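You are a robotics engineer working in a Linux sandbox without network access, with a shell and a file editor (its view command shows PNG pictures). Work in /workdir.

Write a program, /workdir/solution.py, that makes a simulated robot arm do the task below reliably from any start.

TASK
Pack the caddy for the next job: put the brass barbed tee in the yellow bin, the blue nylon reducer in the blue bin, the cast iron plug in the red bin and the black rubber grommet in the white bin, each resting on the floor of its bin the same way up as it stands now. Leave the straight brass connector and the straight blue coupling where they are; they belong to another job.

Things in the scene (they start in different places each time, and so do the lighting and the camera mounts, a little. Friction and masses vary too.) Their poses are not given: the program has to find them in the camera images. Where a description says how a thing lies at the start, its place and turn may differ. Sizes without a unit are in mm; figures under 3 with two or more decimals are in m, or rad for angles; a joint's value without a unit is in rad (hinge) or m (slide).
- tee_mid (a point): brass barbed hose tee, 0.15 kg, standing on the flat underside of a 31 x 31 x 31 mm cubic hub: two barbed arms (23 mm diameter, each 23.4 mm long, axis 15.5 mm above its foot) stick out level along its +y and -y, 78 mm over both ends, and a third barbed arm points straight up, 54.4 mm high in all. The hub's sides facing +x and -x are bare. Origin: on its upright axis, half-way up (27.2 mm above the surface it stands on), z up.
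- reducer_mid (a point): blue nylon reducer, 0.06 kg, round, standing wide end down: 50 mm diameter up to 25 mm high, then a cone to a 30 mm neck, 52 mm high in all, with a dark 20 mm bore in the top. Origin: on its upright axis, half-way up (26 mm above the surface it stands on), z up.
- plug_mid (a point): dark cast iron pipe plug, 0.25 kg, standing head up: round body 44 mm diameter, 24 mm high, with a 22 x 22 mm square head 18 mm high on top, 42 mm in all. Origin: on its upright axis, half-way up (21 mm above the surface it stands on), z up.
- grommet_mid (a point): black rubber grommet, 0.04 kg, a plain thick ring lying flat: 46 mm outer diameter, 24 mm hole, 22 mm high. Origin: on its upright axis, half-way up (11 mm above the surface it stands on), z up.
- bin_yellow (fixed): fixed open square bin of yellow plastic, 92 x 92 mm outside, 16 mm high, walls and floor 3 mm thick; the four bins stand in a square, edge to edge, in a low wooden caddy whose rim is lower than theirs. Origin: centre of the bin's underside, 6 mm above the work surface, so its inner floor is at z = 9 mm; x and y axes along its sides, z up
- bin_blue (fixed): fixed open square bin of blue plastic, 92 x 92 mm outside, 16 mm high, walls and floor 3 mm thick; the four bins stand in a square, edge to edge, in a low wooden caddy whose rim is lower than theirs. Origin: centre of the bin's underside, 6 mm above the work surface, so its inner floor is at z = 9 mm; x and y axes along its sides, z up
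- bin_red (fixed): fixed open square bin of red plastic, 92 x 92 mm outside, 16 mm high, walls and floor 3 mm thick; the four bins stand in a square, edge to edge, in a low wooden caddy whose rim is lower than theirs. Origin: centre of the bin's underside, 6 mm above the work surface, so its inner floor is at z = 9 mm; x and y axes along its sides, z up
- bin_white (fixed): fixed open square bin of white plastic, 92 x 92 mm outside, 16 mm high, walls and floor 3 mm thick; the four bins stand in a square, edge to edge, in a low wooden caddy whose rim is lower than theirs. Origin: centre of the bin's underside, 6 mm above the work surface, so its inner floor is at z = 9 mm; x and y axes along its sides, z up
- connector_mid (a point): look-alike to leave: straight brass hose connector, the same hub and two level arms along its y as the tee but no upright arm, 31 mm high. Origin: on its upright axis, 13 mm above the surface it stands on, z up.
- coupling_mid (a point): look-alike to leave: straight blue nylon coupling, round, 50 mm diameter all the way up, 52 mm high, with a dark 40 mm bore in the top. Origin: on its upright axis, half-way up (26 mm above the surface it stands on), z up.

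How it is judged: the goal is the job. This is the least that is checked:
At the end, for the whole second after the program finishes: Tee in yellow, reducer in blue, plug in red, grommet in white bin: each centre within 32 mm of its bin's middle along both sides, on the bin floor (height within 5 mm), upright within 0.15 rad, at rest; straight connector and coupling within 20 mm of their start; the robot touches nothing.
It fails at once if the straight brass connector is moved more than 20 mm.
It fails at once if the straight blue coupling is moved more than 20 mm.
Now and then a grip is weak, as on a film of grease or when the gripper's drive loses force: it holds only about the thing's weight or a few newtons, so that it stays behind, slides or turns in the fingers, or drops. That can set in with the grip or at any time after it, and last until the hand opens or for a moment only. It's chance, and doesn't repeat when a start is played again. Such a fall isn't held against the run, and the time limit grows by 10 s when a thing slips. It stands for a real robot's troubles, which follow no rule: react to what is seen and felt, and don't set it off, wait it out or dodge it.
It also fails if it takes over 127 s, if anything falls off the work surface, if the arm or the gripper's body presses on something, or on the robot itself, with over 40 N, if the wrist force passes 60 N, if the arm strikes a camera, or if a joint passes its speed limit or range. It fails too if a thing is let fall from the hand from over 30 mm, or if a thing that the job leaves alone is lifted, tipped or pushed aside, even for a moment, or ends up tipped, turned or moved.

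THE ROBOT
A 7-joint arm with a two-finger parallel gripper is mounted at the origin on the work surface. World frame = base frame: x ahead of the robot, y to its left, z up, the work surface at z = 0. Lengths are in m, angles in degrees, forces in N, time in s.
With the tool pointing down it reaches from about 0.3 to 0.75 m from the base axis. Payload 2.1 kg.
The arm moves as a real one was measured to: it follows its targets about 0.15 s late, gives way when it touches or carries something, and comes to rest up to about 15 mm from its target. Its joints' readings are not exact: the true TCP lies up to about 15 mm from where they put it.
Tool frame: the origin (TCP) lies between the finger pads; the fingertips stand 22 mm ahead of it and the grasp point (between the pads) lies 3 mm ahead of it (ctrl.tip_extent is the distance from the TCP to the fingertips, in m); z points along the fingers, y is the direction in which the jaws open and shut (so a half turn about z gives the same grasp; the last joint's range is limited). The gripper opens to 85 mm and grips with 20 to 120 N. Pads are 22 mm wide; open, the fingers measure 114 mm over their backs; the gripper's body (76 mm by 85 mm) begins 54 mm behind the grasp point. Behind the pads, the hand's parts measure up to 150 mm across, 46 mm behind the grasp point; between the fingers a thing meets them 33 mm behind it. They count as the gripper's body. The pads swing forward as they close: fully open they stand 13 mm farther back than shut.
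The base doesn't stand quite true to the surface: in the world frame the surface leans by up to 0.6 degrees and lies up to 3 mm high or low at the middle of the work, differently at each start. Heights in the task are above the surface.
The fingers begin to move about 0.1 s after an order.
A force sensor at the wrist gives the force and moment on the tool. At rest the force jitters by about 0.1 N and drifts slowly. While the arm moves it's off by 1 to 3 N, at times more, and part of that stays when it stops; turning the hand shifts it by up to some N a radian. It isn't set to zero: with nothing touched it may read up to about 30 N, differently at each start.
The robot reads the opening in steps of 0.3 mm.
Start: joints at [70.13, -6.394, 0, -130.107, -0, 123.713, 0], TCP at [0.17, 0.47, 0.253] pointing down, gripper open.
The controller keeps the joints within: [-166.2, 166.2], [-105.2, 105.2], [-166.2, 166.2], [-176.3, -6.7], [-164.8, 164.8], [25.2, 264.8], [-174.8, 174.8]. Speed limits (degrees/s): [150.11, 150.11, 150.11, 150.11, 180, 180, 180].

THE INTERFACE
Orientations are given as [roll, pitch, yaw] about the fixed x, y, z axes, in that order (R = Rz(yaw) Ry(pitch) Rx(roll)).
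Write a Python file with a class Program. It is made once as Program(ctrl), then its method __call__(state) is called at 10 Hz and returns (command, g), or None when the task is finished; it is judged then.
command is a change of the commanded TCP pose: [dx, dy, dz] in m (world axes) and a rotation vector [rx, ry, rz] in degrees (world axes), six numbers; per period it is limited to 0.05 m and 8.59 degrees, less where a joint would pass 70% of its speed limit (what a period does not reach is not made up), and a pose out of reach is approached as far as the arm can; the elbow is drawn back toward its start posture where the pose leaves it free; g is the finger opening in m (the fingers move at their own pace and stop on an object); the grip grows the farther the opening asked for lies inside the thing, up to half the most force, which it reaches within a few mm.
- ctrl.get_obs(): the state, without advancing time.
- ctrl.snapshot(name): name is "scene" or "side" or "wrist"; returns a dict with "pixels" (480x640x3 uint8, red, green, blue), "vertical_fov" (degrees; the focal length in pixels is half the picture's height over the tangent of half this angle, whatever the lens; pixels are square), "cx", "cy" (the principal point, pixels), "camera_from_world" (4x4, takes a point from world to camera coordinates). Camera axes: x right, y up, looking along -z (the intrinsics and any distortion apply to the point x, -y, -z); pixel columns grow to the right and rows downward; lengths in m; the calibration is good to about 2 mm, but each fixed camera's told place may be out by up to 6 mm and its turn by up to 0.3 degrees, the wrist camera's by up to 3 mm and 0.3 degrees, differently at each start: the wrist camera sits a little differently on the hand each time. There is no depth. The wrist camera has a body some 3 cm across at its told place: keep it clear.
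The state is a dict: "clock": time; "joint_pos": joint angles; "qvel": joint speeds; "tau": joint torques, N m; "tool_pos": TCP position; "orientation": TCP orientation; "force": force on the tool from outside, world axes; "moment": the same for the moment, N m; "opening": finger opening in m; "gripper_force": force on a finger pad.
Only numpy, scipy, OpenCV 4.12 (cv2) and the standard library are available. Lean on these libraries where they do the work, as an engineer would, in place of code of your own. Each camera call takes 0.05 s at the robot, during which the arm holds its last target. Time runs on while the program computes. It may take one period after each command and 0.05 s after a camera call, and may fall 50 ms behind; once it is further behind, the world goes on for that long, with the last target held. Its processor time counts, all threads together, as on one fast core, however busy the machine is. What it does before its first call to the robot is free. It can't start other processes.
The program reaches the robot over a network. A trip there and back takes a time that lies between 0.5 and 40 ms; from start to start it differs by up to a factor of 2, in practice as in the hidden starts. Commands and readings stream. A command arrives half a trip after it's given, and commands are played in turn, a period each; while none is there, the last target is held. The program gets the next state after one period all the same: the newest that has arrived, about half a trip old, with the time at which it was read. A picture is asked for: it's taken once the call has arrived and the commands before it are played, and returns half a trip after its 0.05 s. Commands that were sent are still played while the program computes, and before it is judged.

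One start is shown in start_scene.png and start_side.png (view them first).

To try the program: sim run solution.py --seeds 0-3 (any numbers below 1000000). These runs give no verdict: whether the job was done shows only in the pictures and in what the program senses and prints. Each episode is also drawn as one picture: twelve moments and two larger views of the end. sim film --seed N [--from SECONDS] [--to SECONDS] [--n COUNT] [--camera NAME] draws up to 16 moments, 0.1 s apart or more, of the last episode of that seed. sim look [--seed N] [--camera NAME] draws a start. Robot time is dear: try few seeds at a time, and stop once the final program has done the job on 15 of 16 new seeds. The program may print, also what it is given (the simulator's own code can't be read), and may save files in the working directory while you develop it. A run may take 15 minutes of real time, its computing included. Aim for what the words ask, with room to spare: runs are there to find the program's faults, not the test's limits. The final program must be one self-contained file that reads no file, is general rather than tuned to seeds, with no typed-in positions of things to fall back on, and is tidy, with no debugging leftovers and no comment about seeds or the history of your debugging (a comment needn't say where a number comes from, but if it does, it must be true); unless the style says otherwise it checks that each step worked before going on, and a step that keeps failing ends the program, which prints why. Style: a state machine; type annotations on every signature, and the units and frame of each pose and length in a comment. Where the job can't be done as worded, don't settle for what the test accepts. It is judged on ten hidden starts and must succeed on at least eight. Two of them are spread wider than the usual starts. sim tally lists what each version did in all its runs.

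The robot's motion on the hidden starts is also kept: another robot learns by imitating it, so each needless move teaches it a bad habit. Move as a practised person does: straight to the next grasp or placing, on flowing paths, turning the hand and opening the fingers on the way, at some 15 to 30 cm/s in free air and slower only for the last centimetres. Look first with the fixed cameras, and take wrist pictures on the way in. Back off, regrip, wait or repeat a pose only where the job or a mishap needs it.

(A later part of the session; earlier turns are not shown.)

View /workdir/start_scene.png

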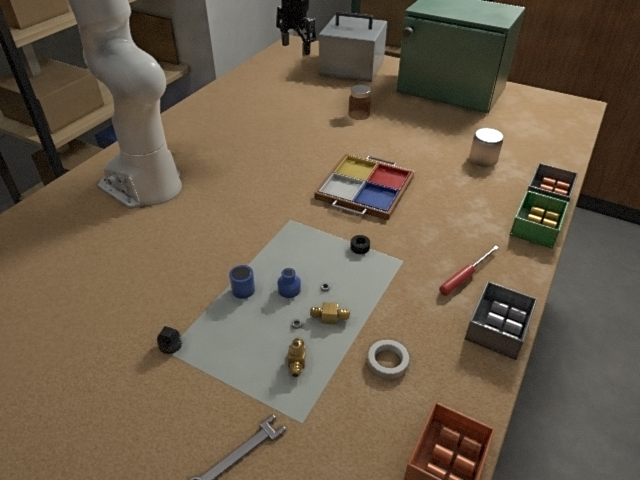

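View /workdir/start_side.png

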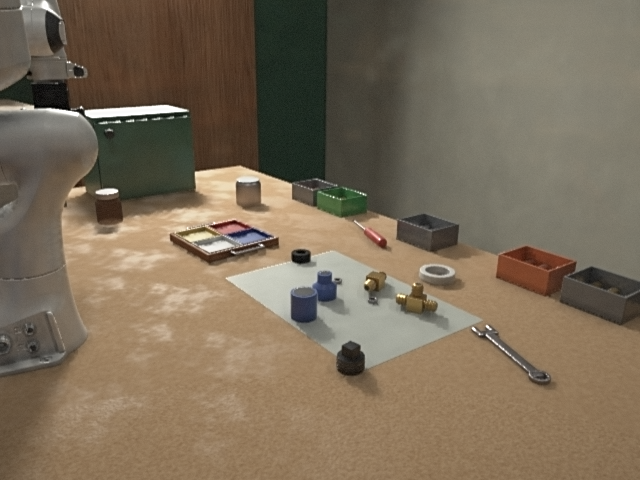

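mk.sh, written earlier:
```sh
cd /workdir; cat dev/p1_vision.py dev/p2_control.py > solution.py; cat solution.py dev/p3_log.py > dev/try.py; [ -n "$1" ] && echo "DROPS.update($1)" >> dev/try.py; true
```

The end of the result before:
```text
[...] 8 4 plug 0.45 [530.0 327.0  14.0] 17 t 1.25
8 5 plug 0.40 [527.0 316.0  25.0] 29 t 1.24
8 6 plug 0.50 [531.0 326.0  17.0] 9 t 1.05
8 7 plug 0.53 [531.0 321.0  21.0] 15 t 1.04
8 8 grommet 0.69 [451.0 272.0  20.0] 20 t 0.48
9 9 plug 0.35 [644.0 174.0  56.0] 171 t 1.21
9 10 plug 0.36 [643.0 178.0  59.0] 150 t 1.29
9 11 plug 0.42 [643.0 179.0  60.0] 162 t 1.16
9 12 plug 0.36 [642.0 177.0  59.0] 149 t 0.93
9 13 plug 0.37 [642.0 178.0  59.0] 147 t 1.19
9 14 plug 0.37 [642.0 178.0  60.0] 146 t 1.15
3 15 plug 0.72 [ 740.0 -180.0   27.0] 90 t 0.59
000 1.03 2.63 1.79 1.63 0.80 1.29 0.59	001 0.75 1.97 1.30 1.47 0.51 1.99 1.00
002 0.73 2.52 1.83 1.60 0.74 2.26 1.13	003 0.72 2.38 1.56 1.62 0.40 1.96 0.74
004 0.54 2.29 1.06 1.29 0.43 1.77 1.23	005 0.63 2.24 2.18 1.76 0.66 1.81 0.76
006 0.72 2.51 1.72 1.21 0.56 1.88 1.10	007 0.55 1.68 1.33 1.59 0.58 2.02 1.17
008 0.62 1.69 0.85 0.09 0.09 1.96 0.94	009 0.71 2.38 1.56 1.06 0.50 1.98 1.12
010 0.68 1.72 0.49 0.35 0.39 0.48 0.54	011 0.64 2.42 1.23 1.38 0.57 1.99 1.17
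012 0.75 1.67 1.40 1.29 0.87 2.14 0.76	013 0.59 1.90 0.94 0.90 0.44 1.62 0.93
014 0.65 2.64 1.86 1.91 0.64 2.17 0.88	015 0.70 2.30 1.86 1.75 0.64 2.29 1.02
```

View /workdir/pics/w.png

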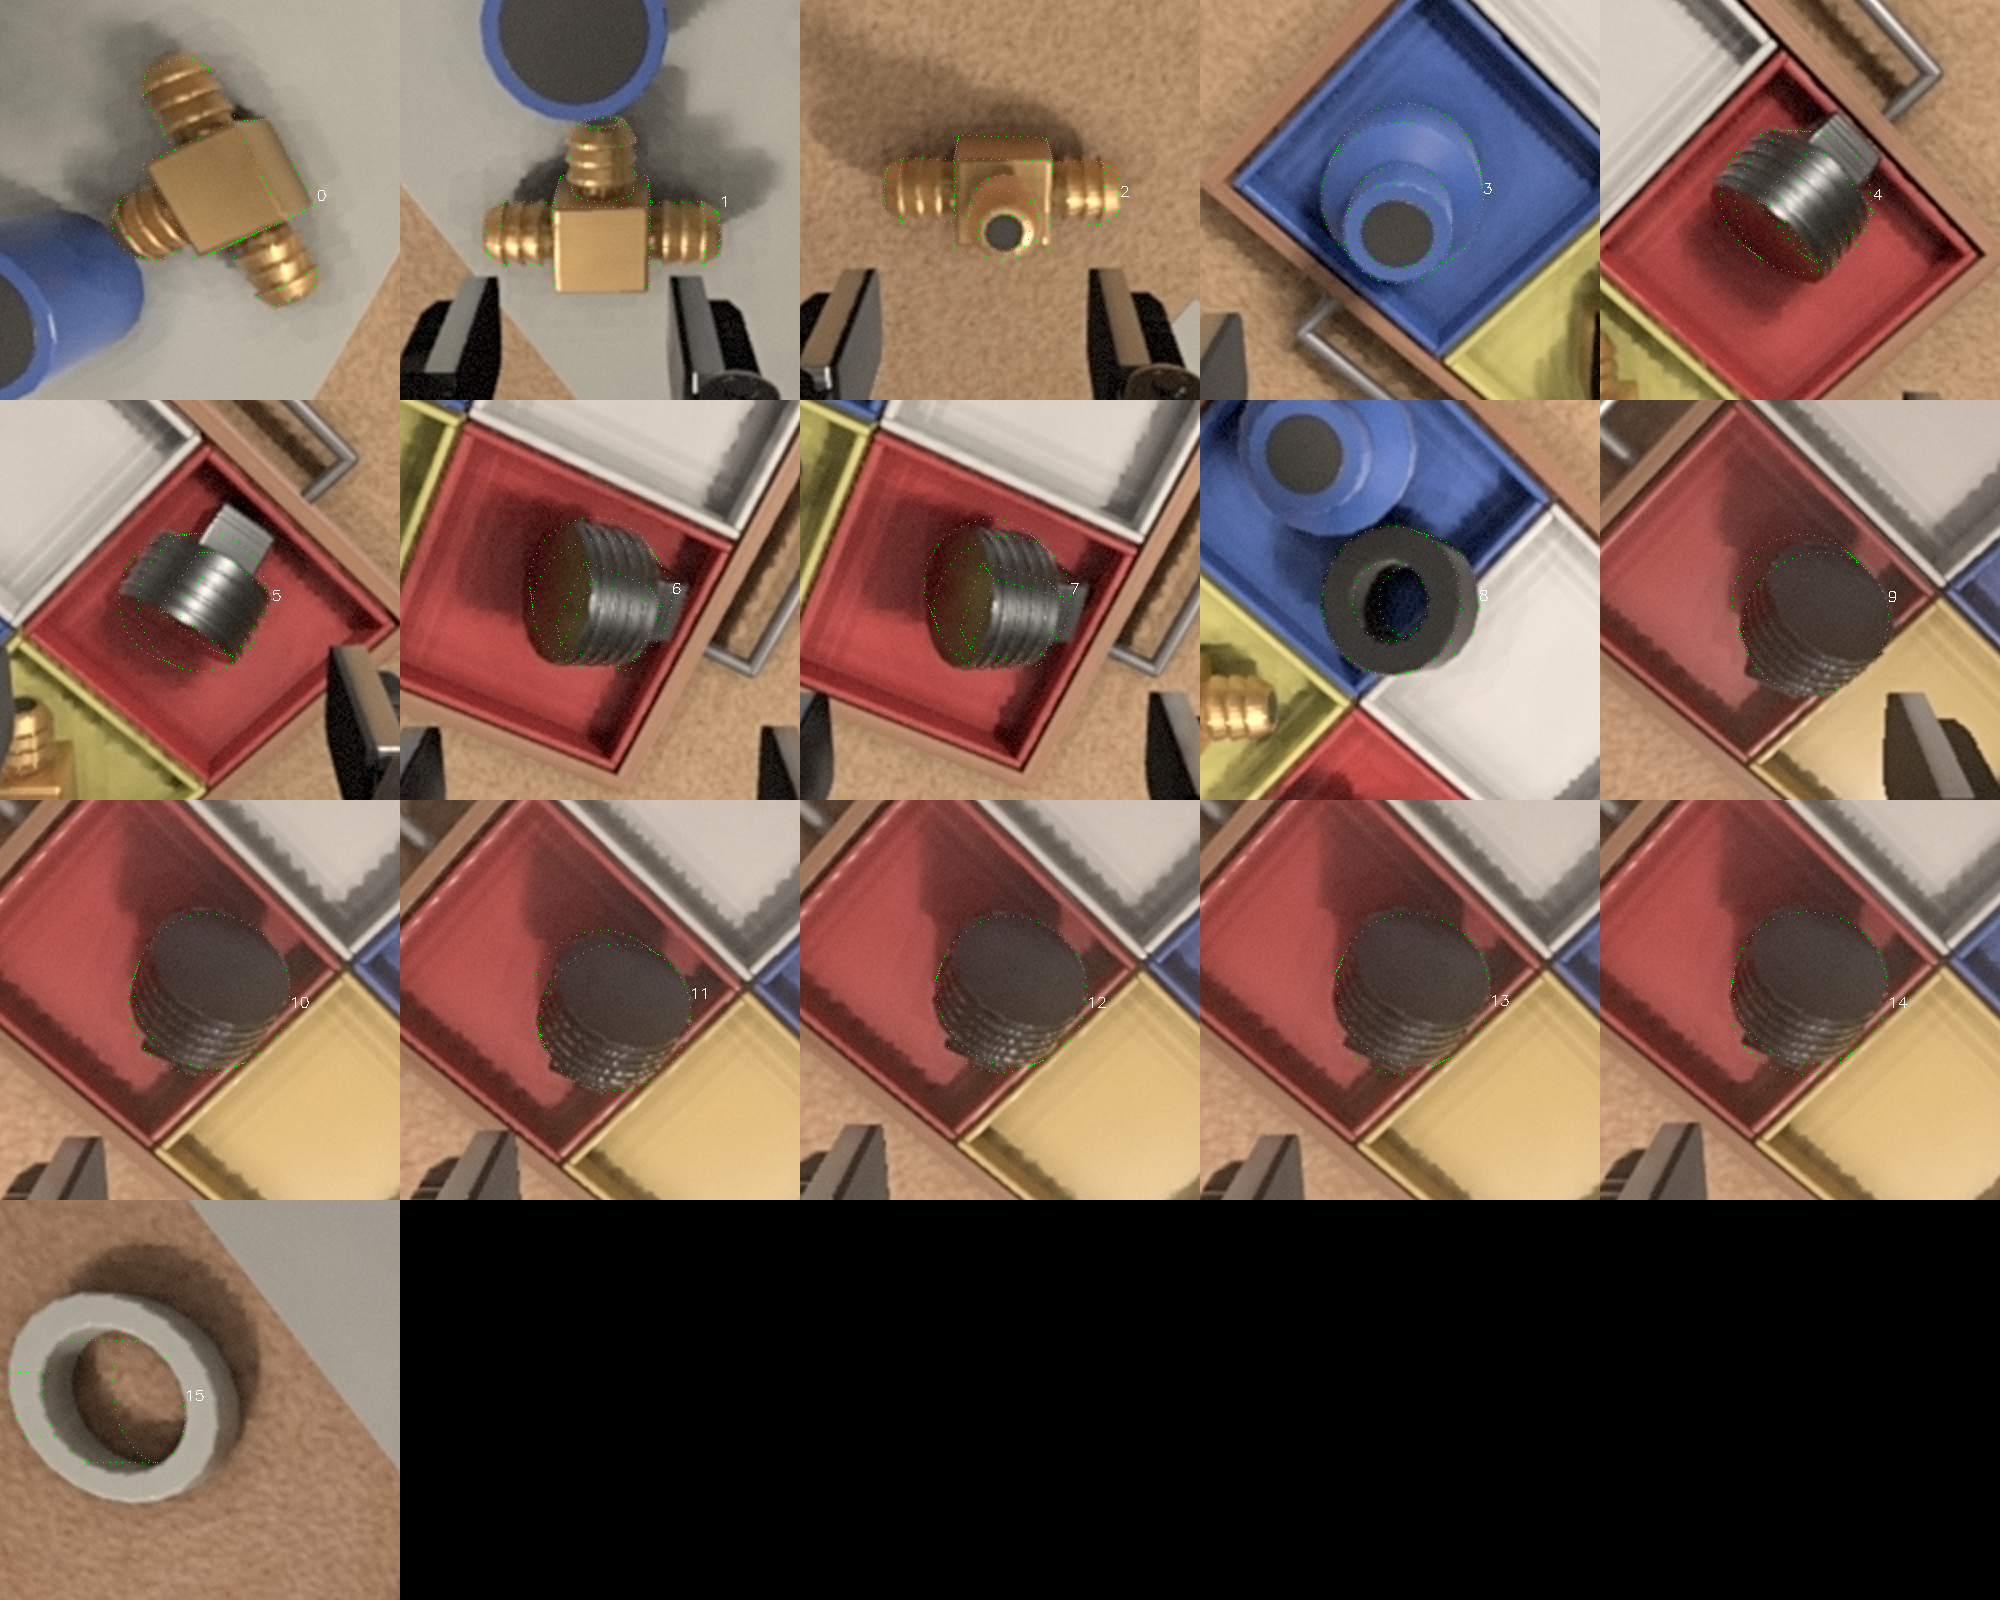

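```bash
cd /workdir && cat dev/mk.sh && cat -n dev/p1_vision.py
```

```bash
cd /workdir && cat -n dev/p2_control.py
```

```bash
cd /workdir && cat dev/p3_log.py dev/t12.py dev/t1.py; ls runs pics data; sim tally
```

```text
cd /workdir; cat dev/p1_vision.py dev/p2_control.py > solution.py; cat solution.py dev/p3_log.py > dev/try.py; [ -n "$1" ] && echo "DROPS.update($1)" >> dev/try.py; true
     1	"""Pack the caddy: tee, reducer, plug and grommet each go into their own bin.
     2	
     3	The fixed cameras give a first map of the bench. On every approach the wrist camera measures the
     4	target again, which cancels the error of the arm's joint readings. A state machine does the rest.
     5	
     6	Units: lengths in m, angles in rad, forces in N, time in s, unless a comment says otherwise.
     7	Frames (a pose is a 4x4 matrix that takes points from the named frame to the world):
     8	  world  the robot's base frame, as the joint readings report it; z up
     9	  tool   origin at the TCP, z along the fingers, y the direction in which the jaws move
    10	  part   origin in the middle of the part's foot, z up its axis, y along the tee's level arms
    11	  caddy  origin on the work surface under the point where the four bins meet, z up
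    12	"""
    13	from __future__ import annotations
    14	
    15	import itertools
    16	from collections import Counter
    17	from dataclasses import dataclass, replace
    18	from enum import Enum, auto
    19	from typing import Any, Callable, Sequence
    20	
    21	import cv2
    22	import numpy as np
    23	from numpy.lib.stride_tricks import sliding_window_view
    24	from scipy import fft
    25	from scipy.ndimage import maximum_filter
    26	from scipy.spatial.distance import cdist
    27	from scipy.spatial.transform import Rotation
    28	
    29	Array = np.ndarray
    30	UP = np.array([0.0, 0.0, 1.0])
    31	
    32	# ---------------------------------------------------------------------------------------- geometry
    33	
    34	
    35	def make_pose(position: Sequence[float], yaw: float = 0.0) -> Array:
    36	    """Level pose at `position` (m, parent frame), turned by `yaw` (rad) about z."""
    37	    pose = np.eye(4)
    38	    pose[:2, :2] = [[np.cos(yaw), -np.sin(yaw)], [np.sin(yaw), np.cos(yaw)]]
    39	    pose[:3, 3] = position
    40	    return pose
    41	
    42	
    43	def moved(pose: Array, shift: Sequence[float], turn: float = 0.0) -> Array:
    44	    """`pose` shifted (m, world) and turned (rad) about the vertical through its origin."""
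    45	    result = make_pose(pose[:3, 3] + shift, turn)
    46	    result[:3, :3] = result[:3, :3] @ pose[:3, :3]
    47	    return result
    48	
    49	
    50	def tipped(pose: Array, turn: Array, pivot: Array) -> Array:
    51	    """`pose` turned by a rotation vector (rad) about a pivot (m), both in its parent frame."""
    52	    motion = np.eye(4)
    53	    motion[:3, :3] = Rotation.from_rotvec(turn).as_matrix()
    54	    motion[:3, 3] = pivot - motion[:3, :3] @ pivot
    55	    return motion @ pose
    56	
    57	
    58	def apply(pose: Array, points: Array) -> Array:
    59	    """Points (m) taken from the pose's own frame to its parent frame."""
    60	    return points @ pose[:3, :3].T + pose[:3, 3]
    61	
    62	
    63	def yaw_of(pose: Array) -> float:
    64	    """Heading (rad, world) of a pose's x axis."""
    65	    return float(np.arctan2(pose[1, 0], pose[0, 0]))
    66	
    67	
    68	def wrap(angle: float, period: float = 2 * np.pi) -> float:
    69	    """The angle (rad) nearest to zero among those a whole number of periods from `angle`."""
    70	    return (angle + period / 2) % period - period / 2
    71	
    72	
    73	def unit(vectors: Array) -> Array:
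    74	    """Vectors scaled to length one along the last axis."""
    75	    return vectors / (np.linalg.norm(vectors, axis=-1, keepdims=True) + 1e-12)
    76	
    77	
    78	EDGE_STEP = 0.0025  # m between the sample points on a model's edges
    79	FACETS = 0.987      # round things are faceted and look this much slimmer than their diameter
    80	
    81	
    82	def segment(start: Array, end: Array) -> Array:
    83	    """Samples of a straight edge: rows of point and step to the next point (m, model frame)."""
    84	    count = max(1, round(float(np.linalg.norm(end - start)) / EDGE_STEP))
    85	    step = (end - start) / count
    86	    points = start + (np.arange(count)[:, None] + 0.5) * step
    87	    return np.hstack([points, np.tile(step, (count, 1))])
    88	
    89	
    90	class Block:
    91	    """A box between two corners (m, model frame)."""
    92	
    93	    def __init__(self, corner: Sequence[float], opposite: Sequence[float]) -> None:
    94	        self.low, self.high = np.minimum(corner, opposite), np.maximum(corner, opposite)
    95	        corners = np.array(list(itertools.product(*zip(self.low, self.high))))
    96	        self.hulls = [corners]
    97	        self.creases = np.vstack([segment(a, b) for a, b in itertools.combinations(corners, 2)
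    98	                                  if np.count_nonzero(a != b) == 1])
    99	
   100	    def edges(self, eye: Array) -> Array:
   101	        """Edge samples, hidden ones included, for an eye at `eye` (m, model frame)."""
   102	        return self.creases
   103	
   104	    def contains(self, points: Array, skin: float) -> Array:
   105	        """Which points (m, model frame) lie deeper inside than `skin` (m)."""
   106	        return np.all((points > self.low + skin) & (points < self.high - skin), axis=-1)
   107	
   108	
   109	class Turned:
   110	    """A solid of revolution about a line through `origin` (m, model frame) along `axis`.
   111	
   112	    `profile` lists (distance along the axis, radius) in m. `bore` is the radius (m) of the dark
   113	    mouth in the far end; if `hollow`, it goes right through.
   114	    """
   115	
   116	    def __init__(self, profile: Sequence[tuple[float, float]], bore: float = 0.0,
   117	                 hollow: bool = False, origin: Sequence[float] = (0, 0, 0),
   118	                 axis: Sequence[float] = (0, 0, 1)) -> None:
   119	        profile = [(along, FACETS * radius) for along, radius in profile]
   120	        self.along, self.radius = np.array(profile).T
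   121	        self.hole = bore if hollow else -1.0
   122	        self.origin = np.array(origin, float)
   123	        self.axes = np.array([[1, 0, 0], np.cross(axis, [1, 0, 0]), axis], float)
   124	        rings = [self._ring(*station) for station in profile]
   125	        self.hulls = [np.vstack(pair)[:, :3] for pair in itertools.pairwise(rings)]
   126	        if bore:
   127	            rings.append(self._ring(self.along[-1], bore))
   128	        if hollow:
   129	            rings.append(self._ring(self.along[0], bore))
   130	        self.creases = np.vstack(rings)
   131	
   132	    def _ring(self, along: float, radius: float) -> Array:
   133	        """Samples of the circle of `radius` (m) at `along` (m) on the axis."""
   134	        count = round(2 * np.pi * radius / EDGE_STEP)
   135	        angle = np.arange(count)[:, None] * 2 * np.pi / count
   136	        out = np.cos(angle) * self.axes[0] + np.sin(angle) * self.axes[1]
   137	        return np.hstack([self.origin + along * self.axes[2] + radius * out,
   138	                          np.cross(self.axes[2], out) * radius * 2 * np.pi / count])
   139	
   140	    def edges(self, eye: Array) -> Array:
   141	        """Rims, and the lines where the flanks turn away from `eye` (m, model frame)."""
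   142	        x, y, z = self.axes @ (eye - self.origin)
   143	        found = [self.creases]
   144	        for (a0, r0), (a1, r1) in itertools.pairwise(zip(self.along, self.radius)):
   145	            cosine = (r0 + (r1 - r0) / (a1 - a0) * (z - a0)) / (np.hypot(x, y) + 1e-9)
   146	            if abs(cosine) < 1:
   147	                for angle in np.arctan2(y, x) + np.array([-1, 1]) * np.arccos(cosine):
   148	                    out = np.cos(angle) * self.axes[0] + np.sin(angle) * self.axes[1]
   149	                    found.append(segment(self.origin + a0 * self.axes[2] + r0 * out,
   150	                                         self.origin + a1 * self.axes[2] + r1 * out))
   151	        return np.vstack(found)
   152	
   153	    def contains(self, points: Array, skin: float) -> Array:
   154	        """Which points (m, model frame) lie deeper inside than `skin` (m)."""
   155	        local = (points - self.origin) @ self.axes.T
   156	        radius, along = np.hypot(local[..., 0], local[..., 1]), local[..., 2]
   157	        return ((along > self.along[0] + skin) & (along < self.along[-1] - skin)
   158	                & (radius < np.interp(along, self.along, self.radius) - skin)
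   159	                & (radius > self.hole + skin))
   160	
   161	
   162	class Shape:
   163	    """A rigid model made of simple solids."""
   164	
   165	    def __init__(self, *solids: Block | Turned) -> None:
   166	        self.solids = solids
   167	        self.hulls = [hull for solid in solids for hull in solid.hulls]
   168	        self.points = np.vstack(self.hulls)  # m, model frame
   169	        self.middle = (self.points.min(axis=0) + self.points.max(axis=0)) / 2  # m, model frame
   170	        self.radius = float(np.linalg.norm(self.points - self.middle, axis=1).max())  # m
   171	        self.height = float(self.points[:, 2].max())  # m
   172	        self.cloud = np.vstack([solid.creases[::2, :3] for solid in solids])  # m, model frame
   173	
   174	    def resting(self, spot: Array, yaw: float, tilt: float = 0.0) -> Array:
   175	        """Pose (world) with its middle over `spot` (m, world) and its lowest point as high as that.
   176	
   177	        It is tipped by `tilt` (rad) toward the heading `yaw` (rad, world).
   178	        """
   179	        pose = moved(tipped(np.eye(4), np.array([0, tilt, 0]), np.zeros(3)), spot, yaw)
   180	        anchor = np.r_[apply(pose, self.middle)[:2], apply(pose, self.points)[:, 2].min()]
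   181	        return moved(pose, spot - anchor)
   182	
   183	    def visible_edges(self, pose: Array, eye: Array) -> tuple[Array, Array]:
   184	        """Points and steps (m, world) of the edges that can be seen from `eye` (m, world)."""
   185	        eye = apply(np.linalg.inv(pose), eye)
   186	        edges = np.vstack([solid.edges(eye) for solid in self.solids])
   187	        points = edges[:, None, :3]
   188	        sight = points + unit(eye - points) * np.geomspace(0.001, 0.05, 12)[:, None]
   189	        hidden = np.any([solid.contains(sight, 0.0003).any(axis=1) for solid in self.solids], 0)
   190	        return apply(pose, edges[~hidden, :3]), edges[~hidden, 3:] @ pose[:3, :3].T
   191	
   192	
   193	# --------------------------------------------------------------------------------------- the things
   194	
   195	
   196	@dataclass(frozen=True, eq=False)
   197	class Kind:
   198	    """A kind of part. Lengths are in m, in the part frame."""
   199	
   200	    name: str
   201	    shape: Shape
   202	    colour: str
   203	    symmetry: float = 0.0       # rad after which it looks the same; 0 if it is round
   204	    bin_colour: str = ""        # empty for a part that belongs to another job
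   205	    width: float = 0.0          # between the pads when it is gripped
   206	    tip_height: float = 0.0     # of the fingertips above its foot when it is gripped
   207	    side_grip: tuple[float, float] = (0.0, 0.0)  # z and width of the grip when it lies on its side
   208	
   209	    def yaws(self, step: float) -> Array:
   210	        """Turns (rad), about `step` (rad) apart, that cover all its different looks."""
   211	        return np.linspace(0, self.symmetry, max(1, round(self.symmetry / step)), endpoint=False)
   212	
   213	
   214	def barb(axis: Sequence[float]) -> Turned:
   215	    """A barbed arm that leaves the brass hub along `axis` (part frame)."""
   216	    return Turned([(0.0155, 0.0105), (0.0335, 0.011), (0.0389, 0.0075)], bore=0.0055,
   217	                  origin=(0, 0, 0.0155), axis=axis)
   218	
   219	
   220	HUB = Block((-0.0155, -0.0155, 0), (0.0155, 0.0155, 0.031))
   221	TEE = Kind("tee", Shape(HUB, barb((0, 1, 0)), barb((0, -1, 0)), barb((0, 0, 1))),
   222	           "brass", np.pi, "yellow", 0.031, 0.014, (0.045, 0.023))
   223	CONNECTOR = Kind("connector", Shape(HUB, barb((0, 1, 0)), barb((0, -1, 0))), "brass", np.pi)
   224	REDUCER = Kind("reducer", Shape(Turned([(0, 0.025), (0.025, 0.025), (0.036, 0.015),
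   225	                                        (0.052, 0.015)], bore=0.010)),
   226	               "blue", 0.0, "blue", 0.050, 0.012, (0.016, 0.050))
   227	COUPLING = Kind("coupling", Shape(Turned([(0, 0.025), (0.052, 0.025)], bore=0.020)), "blue")
   228	PLUG_HEAD = Block((-0.011, -0.011, 0.024), (0.011, 0.011, 0.042))
   229	# The thread shows only from close by, where it tells which way a toppled plug points.
   230	THREADED_PLUG = Shape(Turned([(z, 0.022) for z in np.linspace(0, 0.024, 6)]), PLUG_HEAD)
   231	PLUG = Kind("plug", Shape(Turned([(0, 0.022), (0.024, 0.022)]), PLUG_HEAD),
   232	            "dark", np.pi / 2, "red", 0.044, 0.011, (0.015, 0.044))
   233	GROMMET = Kind("grommet", Shape(Turned([(0, 0.0226), (0.022, 0.0226)], bore=0.012, hollow=True)),
   234	               "dark", 0.0, "white", 0.046, 0.010, (0.014, 0.046))
   235	LOOK_ALIKES = ((REDUCER, COUPLING), (TEE, CONNECTOR), (PLUG, GROMMET))
   236	TWIN = {kind: other for pair in LOOK_ALIKES for kind, other in (pair, pair[::-1])}
   237	
   238	BIN_SIZE = 0.092    # m, outside
   239	BIN_PITCH = 0.093   # m between the middles of two bins
   240	BIN_FLOOR = 0.009   # m, caddy z
   241	BIN_RIM = 0.022     # m, caddy z
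   242	CADDY_HALF = 0.102  # m from the caddy's middle to the outside of its wooden rim
   243	
   244	
   245	@dataclass
   246	class Caddy:
   247	    """Where the caddy stands and which bin is where."""
   248	
   249	    pose: Array             # caddy frame in the world
   250	    bins: dict[str, Array]  # colour -> middle of the bin's floor (m, caddy frame)
   251	
   252	    def floor(self, colour: str) -> Array:
   253	        """Middle of a bin's floor (m, world)."""
   254	        return apply(self.pose, self.bins[colour])
   255	
   256	    def distance(self, points: Array) -> Array:
   257	        """How far (m, level) points (m, world) lie outside the caddy; negative inside."""
   258	        return np.abs(apply(np.linalg.inv(self.pose), points)[..., :2]).max(axis=-1) - CADDY_HALF
   259	
   260	    def holds(self, kind: Kind, pose: Array) -> bool:
   261	        """Whether a part at `pose` (part frame in the world) stands on the floor of its own bin."""
   262	        local = np.linalg.inv(self.pose) @ pose
   263	        spread = np.abs(apply(local, kind.shape.points) - self.bins[kind.bin_colour])[:, :2].max()
   264	        return bool(spread < BIN_SIZE / 2 and abs(local[2, 3] - BIN_FLOOR) < 0.009
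   265	                    and local[2, 2] > np.cos(0.14))
   266	
   267	    def telling_colour(self, kind: Kind, points: Array) -> Array:
   268	        """Whether a part's colour sets it off at points (m, world); its own bin may be alike."""
< truncated lines 270-481 >
...	        ahead, behind = (sample(contrasts, line + way * normals[:, None]) for way in (0.8, -0.8))
   481	        level = (ahead + behind)[..., 0].mean(axis=1, keepdims=True) / 2 + 25
   482	        strength = np.linalg.norm(ahead - behind, axis=-1) / (1.6 * level) * sample(patch.usable, line)
   483	        best = strength.argmax(axis=1)
   484	        weights = np.clip(strength.max(axis=1) / 0.06 - 0.25, 0, 1) * (best % 16 > 0)
   485	        pose = adjust(patch, pose, points, normals, offsets[best], weights, prior, freedom)
   486	        found = float(np.mean(weights > 0.2))
   487	    return Fit(pose, found)
   488	
   489	
   490	BIN_MIX = {"red": (1, -1, 0), "blue": (-1, 0, 1), "yellow": (0, 1, -1), "white": (0, 0, 0.7)}
   491	
   492	
   493	def refine_caddy(view: View, caddy: Caddy, reach: float, freedom: Sequence[float]) -> Fit:
   494	    """Fit the caddy to where each bin's colour ends, up to `reach` (m) from where it is expected.
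   495	
   496	    The score is the length of rim that was found, in bin sides.
   497	    """
   498	    pose, found = caddy.pose, 0.0
   499	    patch = view.around(apply(pose, UP * BIN_RIM), 0.19, 0.0008)
   500	    size = patch.pixel_size(pose[:3, 3])
   501	    square = np.array([[-1, 1, 0], [1, 1, 0], [1, -1, 0], [-1, -1, 0]]) * BIN_SIZE / 2
   502	    rim = np.vstack([segment(a + 0.1 * (b - a), b + 0.1 * (a - b))[1::3]
   503	                     for a, b in zip(square, np.roll(square, -1, axis=0))])
   504	    local = np.vstack([rim[:, :3] + (*middle[:2], BIN_RIM) for middle in caddy.bins.values()])
   505	    steps = np.tile(rim[:, 3:], (len(caddy.bins), 1))
   506	    # Colour evidence finds a rim from afar but bleeds into dark gaps; plain amounts of colour do not.
   507	    coarse = [evidence(patch.rgb, colour) for colour in caddy.bins]
   508	    fine = [patch.rgb @ np.float32(BIN_MIX[colour]) / 20 for colour in caddy.bins]
   509	    for span, layers, half in ((reach, coarse, 6), (reach / 3, coarse, 6),
   510	                               (0.004, fine, 3), (0.002, fine, 3)):
   511	        points = apply(pose, local)
   512	        pixels, normals = normals_of(patch, points, steps @ pose[:3, :3].T)
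   513	        count = round(2 * span / size) + half + 1
   514	        offsets = np.arange(-count, count + 1) / 2  # pixels, positive into the bin
   515	        line = pixels[:, None] + offsets[:, None] * normals[:, None]
   516	        amount = np.vstack([sample(*pair) for pair in zip(layers, np.split(line, len(layers)))])
   517	        amount[sample(patch.usable, line) < 0.99] = np.nan
   518	        step = np.sign(np.arange(-half, half + 1)) / (2 * half)
   519	        rise = np.nan_to_num(sliding_window_view(amount, len(step), axis=1) @ step)
   520	        best = rise.argmax(axis=1)
   521	        weights = np.clip(rise.max(axis=1) * 2.5 - 0.4, 0, 1) * (best % (rise.shape[1] - 1) > 0)
   522	        pose = adjust(patch, pose, points, normals, offsets[best + half], weights, caddy.pose, freedom)
   523	        moves = ((patch.project(apply(pose, local)) - pixels) * normals).sum(1)
   524	        hits = (weights > 0.2) & (np.abs(moves - offsets[best + half]) < 1.5)
   525	        found = float(hits.sum()) / (len(rim) / 4)
   526	    return Fit(pose, found)
   527	
   528	
   529	MAP_STEP = 0.003  # m between the cells of the map
   530	# A level grid over the bench (m, world), at the height of the bins' rims and the parts' middles.
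   531	MAP = np.dstack(np.meshgrid(np.arange(0.1, 0.87, MAP_STEP), np.arange(-0.7, 0.7, MAP_STEP), BIN_RIM))
   532	MAP_RADIUS = np.hypot(MAP[..., 0], MAP[..., 1])  # m from the base axis
   533	
   534	
   535	def patches(view: View, colour: str, size: float, free: Array | bool = True) -> list[Array]:
   536	    """Places (m, world) in reach of the strongest patches of a colour about `size` (m) across.
   537	
   538	    `free` marks the cells of the map that count.
   539	    """
   540	    amount = sample((evidence(view.rgb, colour) + 1) / 2 * view.usable, view.project(MAP)) * free
   541	    mass = cv2.GaussianBlur(amount, (0, 0), size / 3 / MAP_STEP)
   542	    tops = ((mass == maximum_filter(mass, round(1.5 * size / MAP_STEP))) & (mass > 0.15)
   543	            & (MAP_RADIUS > 0.25) & (MAP_RADIUS < 0.84))
   544	    return list(MAP[tops][np.argsort(-mass[tops])[:4]])
   545	
   546	
   547	def find_caddy(view: View) -> Caddy | None:
   548	    """Look for a red, a blue and a yellow patch on three corners of a square of bins."""
   549	    colours = ("red", "blue", "yellow", "white")
   550	    spots = [patches(view, colour, 0.07) for colour in colours[:3]]
   551	    corners = BIN_PITCH / 2 * np.array([1 + 1j, -1 + 1j, -1 - 1j, 1 - 1j])  # m, caddy x + iy
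   552	    options = []
   553	    for triple, order in itertools.product(itertools.product(*spots),
   554	                                           itertools.permutations((1, 2, 3))):
   555	        model = corners[[0, *order]]
   556	        seen = np.array([complex(*spot[:2]) for spot in triple])
   557	        turn = np.exp(1j * np.angle(np.vdot(model[:3] - model[:3].mean(), seen - seen.mean())))
   558	        origins = seen - turn * model[:3]
   559	        pose = make_pose((origins.mean().real, origins.mean().imag, 0), np.angle(turn))
   560	        bins = {c: np.array([m.real, m.imag, BIN_FLOOR]) for c, m in zip(colours, model)}
   561	        options.append((np.std(origins), Caddy(pose, bins)))
   562	    for misfit, caddy in sorted(options, key=lambda option: option[0])[:3]:
   563	        fit = refine_caddy(view, caddy, 0.016, (0.02, 0, 0, 0.1))
   564	        if misfit < 0.025 and fit.score > 5:
   565	            return Caddy(fit.pose, caddy.bins)
   566	    return None
   567	
   568	
   569	def measure(scene: View, side: View, kind: Kind, spot: Array, slack: float) -> Fit:
   570	    """Fit a standing part near `spot` (m, world); the side view must agree within `slack` (m)."""
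   571	    guesses = [make_pose((*spot[:2], 0), yaw) for yaw in kind.yaws(np.radians(15))]
   572	    fit = match(scene, kind.shape, kind.colour, guesses, 0.028)
   573	    if fit.score > 0:
   574	        pose = refine(scene, kind.shape, fit.pose, (0.005, 0, 0, 0.2)).pose
   575	        fit = Fit(pose, match(scene, kind.shape, kind.colour, [pose], 0.002).score
   576	                  + match(side, kind.shape, kind.colour, [pose], slack).score)
   577	    return fit
   578	
   579	
   580	def find_parts(scene: View, side: View, caddy: Caddy) -> dict[Kind, Fit]:
   581	    """Find the six parts, telling each pair of one colour apart by its shapes.
   582	
   583	    The blue pair comes first and serves to shift the side view into line with the scene view.
   584	    """
   585	    pixels = scene.project(MAP)
   586	    free = caddy.distance(MAP) > 0.004
   587	    found: dict[Kind, Fit] = {}
   588	    for pair in LOOK_ALIKES:
   589	        slack = 0.004 if found else 0.02
   590	        spots = patches(scene, pair[0].colour, 0.04, free)
   591	        fits = [[fit for fit in (measure(scene, side, kind, spot, slack) for spot in spots)
   592	                 if caddy.distance(fit.pose[:3, 3]) > 0] for kind in pair]
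   593	        options = [(a, b) for a, b in itertools.product(*fits)
   594	                   if np.linalg.norm(a.pose[:2, 3] - b.pose[:2, 3]) > 0.04]
   595	        if not options:
   596	            continue
   597	        best = dict(zip(pair, max(options, key=lambda two: two[0].score + two[1].score)))
   598	        if not found:
   599	            kind = max(best, key=lambda each: best[each].score)
   600	            seen = match(side, kind.shape, kind.colour, [best[kind].pose], slack).pose
   601	            side.centre = side.centre + side.project(seen[:3, 3]) - side.project(best[kind].pose[:3, 3])
   602	        for kind, fit in best.items():
   603	            free &= sample(scene.silhouette(kind.shape, fit.pose), pixels) == 0
   604	        found.update(best)
   605	    return found
   606	
   607	
   608	def attitudes(kind: Kind, propped: bool) -> list[list[tuple[float, float]]]:
   609	    """Heading and tilt (rad) of the ways in which a dropped part may come to rest, in groups."""
   610	    tilts = [np.pi / 2]
   611	    if propped and kind is not TEE:
   612	        tilts.append(0.35)
   613	    if kind in (PLUG, REDUCER):
   614	        tilts += [2.0, 2.45, 2.85] if propped else [np.pi]
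   615	    return [[(yaw, 0.0) for yaw in kind.yaws(np.radians(15))],
   616	            *([(yaw, tilt) for yaw in np.linspace(0, 2 * np.pi, 1 + round(19 * np.sin(tilt)), False)]
   617	              for tilt in tilts)]
   618	
   619	
   620	def settle(view: View, shape: Shape, colour: str, pose: Array, propped: bool) -> Fit:
   621	    """Improve a rough pose in ever smaller turns; a part that may be `propped` is tipped too."""
   622	    for step in (0.2, 0.12, 0.06):  # rad
   623	        middle = apply(pose, shape.middle)
   624	        axes = [UP, 2 * pose[:3, 2], *(np.eye(3)[:2] if propped else [])]
   625	        guesses = [tipped(pose, way * step * axis, middle) for axis in axes for way in (-1, 1)]
   626	        guesses += [moved(pose, UP * rise) for rise in ((0.0, 0.004) if propped else (0.0,))]
   627	        pose = match(view, shape, colour, guesses, 0.005).pose
   628	    pose = refine(view, shape, pose, (0.005, 0.003, 0.05 * propped, 0.1)).pose
   629	    return Fit(pose, match(view, shape, colour, [pose], 0.002, doubt=0.3).score)
   630	
   631	
   632	def find_fallen(view: View, kind: Kind, caddy: Caddy, near: Array) -> Fit:
   633	    """Find a part that may stand, lean or lie anywhere in a wrist view; scored on its edges.
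   634	
   635	    `near` (m, world) is the point on the work surface where it is most likely to be.
   636	    """
   637	    shape = THREADED_PLUG if kind is PLUG else kind.shape
   638	    spots = [*patches(view, kind.colour, 0.04, caddy.telling_colour(kind, MAP))[:2], near]
   639	    if kind.colour != "dark" and caddy.distance(near) < 0.05:
   640	        spots.append(caddy.floor(kind.bin_colour))
   641	    rough = []
   642	    for index, spot in enumerate(spots):
   643	        if any(np.linalg.norm((spot - earlier)[:2]) < 0.02 for earlier in spots[:index]):
   644	            continue
   645	        ground = caddy.pose[2, 3] + BIN_FLOOR if caddy.distance(spot) < 0 else near[2]
   646	        colour = kind.colour if caddy.telling_colour(kind, spot) else ""
   647	        propped = bool(caddy.distance(spot) < 0.06)
   648	        for options in attitudes(kind, propped):
   649	            guesses = [shape.resting(np.r_[spot[:2], ground], *option) for option in options]
   650	            rough.append((match(view, shape, colour, guesses, 0.028, doubt=0.3), colour, propped))
   651	    rough.sort(key=lambda entry: -entry[0].score)
   652	    best = max((settle(view, shape, colour, fit.pose, propped) for fit, colour, propped in rough[:4]),
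   653	               key=lambda fit: fit.score)
   654	    return Fit(best.pose, match(view, shape, "", [best.pose], 0.002).score)
   655	
   656	
   657	def find_clutter(scene: View, parts: dict[Kind, Array]) -> Array:
   658	    """Points (m, world) on small bright or red things, such as nuts, tape and tools."""
   659	    brightness = np.log(cv2.GaussianBlur(scene.rgb.mean(axis=2), (0, 0), 0.7) + 10)
   660	    marked = cv2.morphologyEx(brightness, cv2.MORPH_TOPHAT, np.ones((13, 13), np.uint8)) > 0.3
   661	    marked |= evidence(scene.rgb, "red") > 0.5
   662	    for kind, pose in parts.items():
   663	        marked &= cv2.dilate(scene.silhouette(kind.shape, pose), np.ones((7, 7), np.uint8)) == 0
   664	    return scene.lift(np.argwhere(marked)[:, ::-1], 0.012) + 0.008 * UP
   665	
   666	
   667	# ----------------------------------------------------------------------------------------- the hand
   668	
   669	PAD_HALF_WIDTH = 0.011  # m, along tool x
   670	TIP_EXTENT = 0.022      # m from the TCP to the fingertips when the jaws are shut
   671	FULL_OPENING = 0.085    # m
   672	
   673	
   674	def tip_reach(opening: float) -> float:
   675	    """Tool z (m) of the fingertips at an opening (m): each pad swings on a 57 mm link."""
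   676	    return TIP_EXTENT - 0.057 + float(np.sqrt(0.057 ** 2 - (opening / 2 - 0.0055) ** 2))
   677	
   678	
   679	def hand_shape(opening: float) -> Shape:
   680	    """Boxes (m, tool frame) around the pads, their carriers, the knuckles and the palm."""
   681	    face, tip = opening / 2, tip_reach(opening)
   682	    boxes = [Block((-0.018, -0.043, -0.066), (0.018, 0.043, -0.058))]
   683	    for side in (-1, 1):
   684	        boxes += [Block((-PAD_HALF_WIDTH, side * face, tip),
   685	                        (PAD_HALF_WIDTH, side * (face + 0.0075), tip - 0.038)),
   686	                  Block((-0.014, side * face, tip - 0.018), (0.014, side * (face + 0.015), tip - 0.05)),
   687	                  Block((-0.02, side * (0.6 * face + 0.004), tip - 0.043),
   688	                        (0.02, side * (face + 0.033), -0.06))]
   689	    return Shape(*boxes)
   690	
   691	
   692	def clearance(hand: Shape, tool: Array, points: Array) -> float:
   693	    """Least gap (m) between points (m, world) and the hand on its way down to `tool` (world)."""
   694	    local = apply(np.linalg.inv(tool), points)
   695	    gaps = []
   696	    for box in hand.solids:
   697	        outside = np.maximum(np.maximum(box.low - local, local - box.high), 0)
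   698	        outside[:, 2] = np.maximum(local[:, 2] - box.high[2], 0)
   699	        gaps.append(np.linalg.norm(outside, axis=1).min(initial=1.0))
   700	    return float(min(gaps))
   701	
   702	
   703	def find_in_hand(view: View, tool: Array, kind: Kind, held: Array) -> Array:
   704	    """The held part's frame in the tool frame, if it has clearly slid or turned; else `held`.
   705	
   706	    `tool` is the tool frame in the world at the moment of the picture.
   707	    """
   708	    bare = replace(view, usable=np.ones_like(view.usable))  # the part is in front of the fingers
   709	    pivot = np.array([0, 0, TIP_EXTENT - 0.009])  # m, tool frame: the middle of the contact
   710	
   711	    def best_of(slides: Sequence[float], turns: Sequence[float]) -> Fit:
   712	        """Best fit among slides (m) along the fingers and turns (rad) about the jaws' axis."""
   713	        return match(bare, kind.shape, "", [
   714	            tool @ moved(tipped(held, np.array([0, turn, 0]), pivot), (0, 0, slide))
   715	            for slide in slides for turn in turns], 0.003)
   716	
   717	    unmoved = best_of([0], [0]).score
   718	    if unmoved > 0.3 and unmoved + 0.2 > max(best_of([0.008], [0]).score,
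   719	                                             best_of([0], [-0.25, 0.25]).score):
   720	        return held
   721	    fit = best_of(np.linspace(-0.003, 0.015, 7), np.linspace(-0.75, 0.75, 11))
   722	    return np.linalg.inv(tool) @ fit.pose if fit.score > max(unmoved + 0.25, 0.55) else held
   723
```

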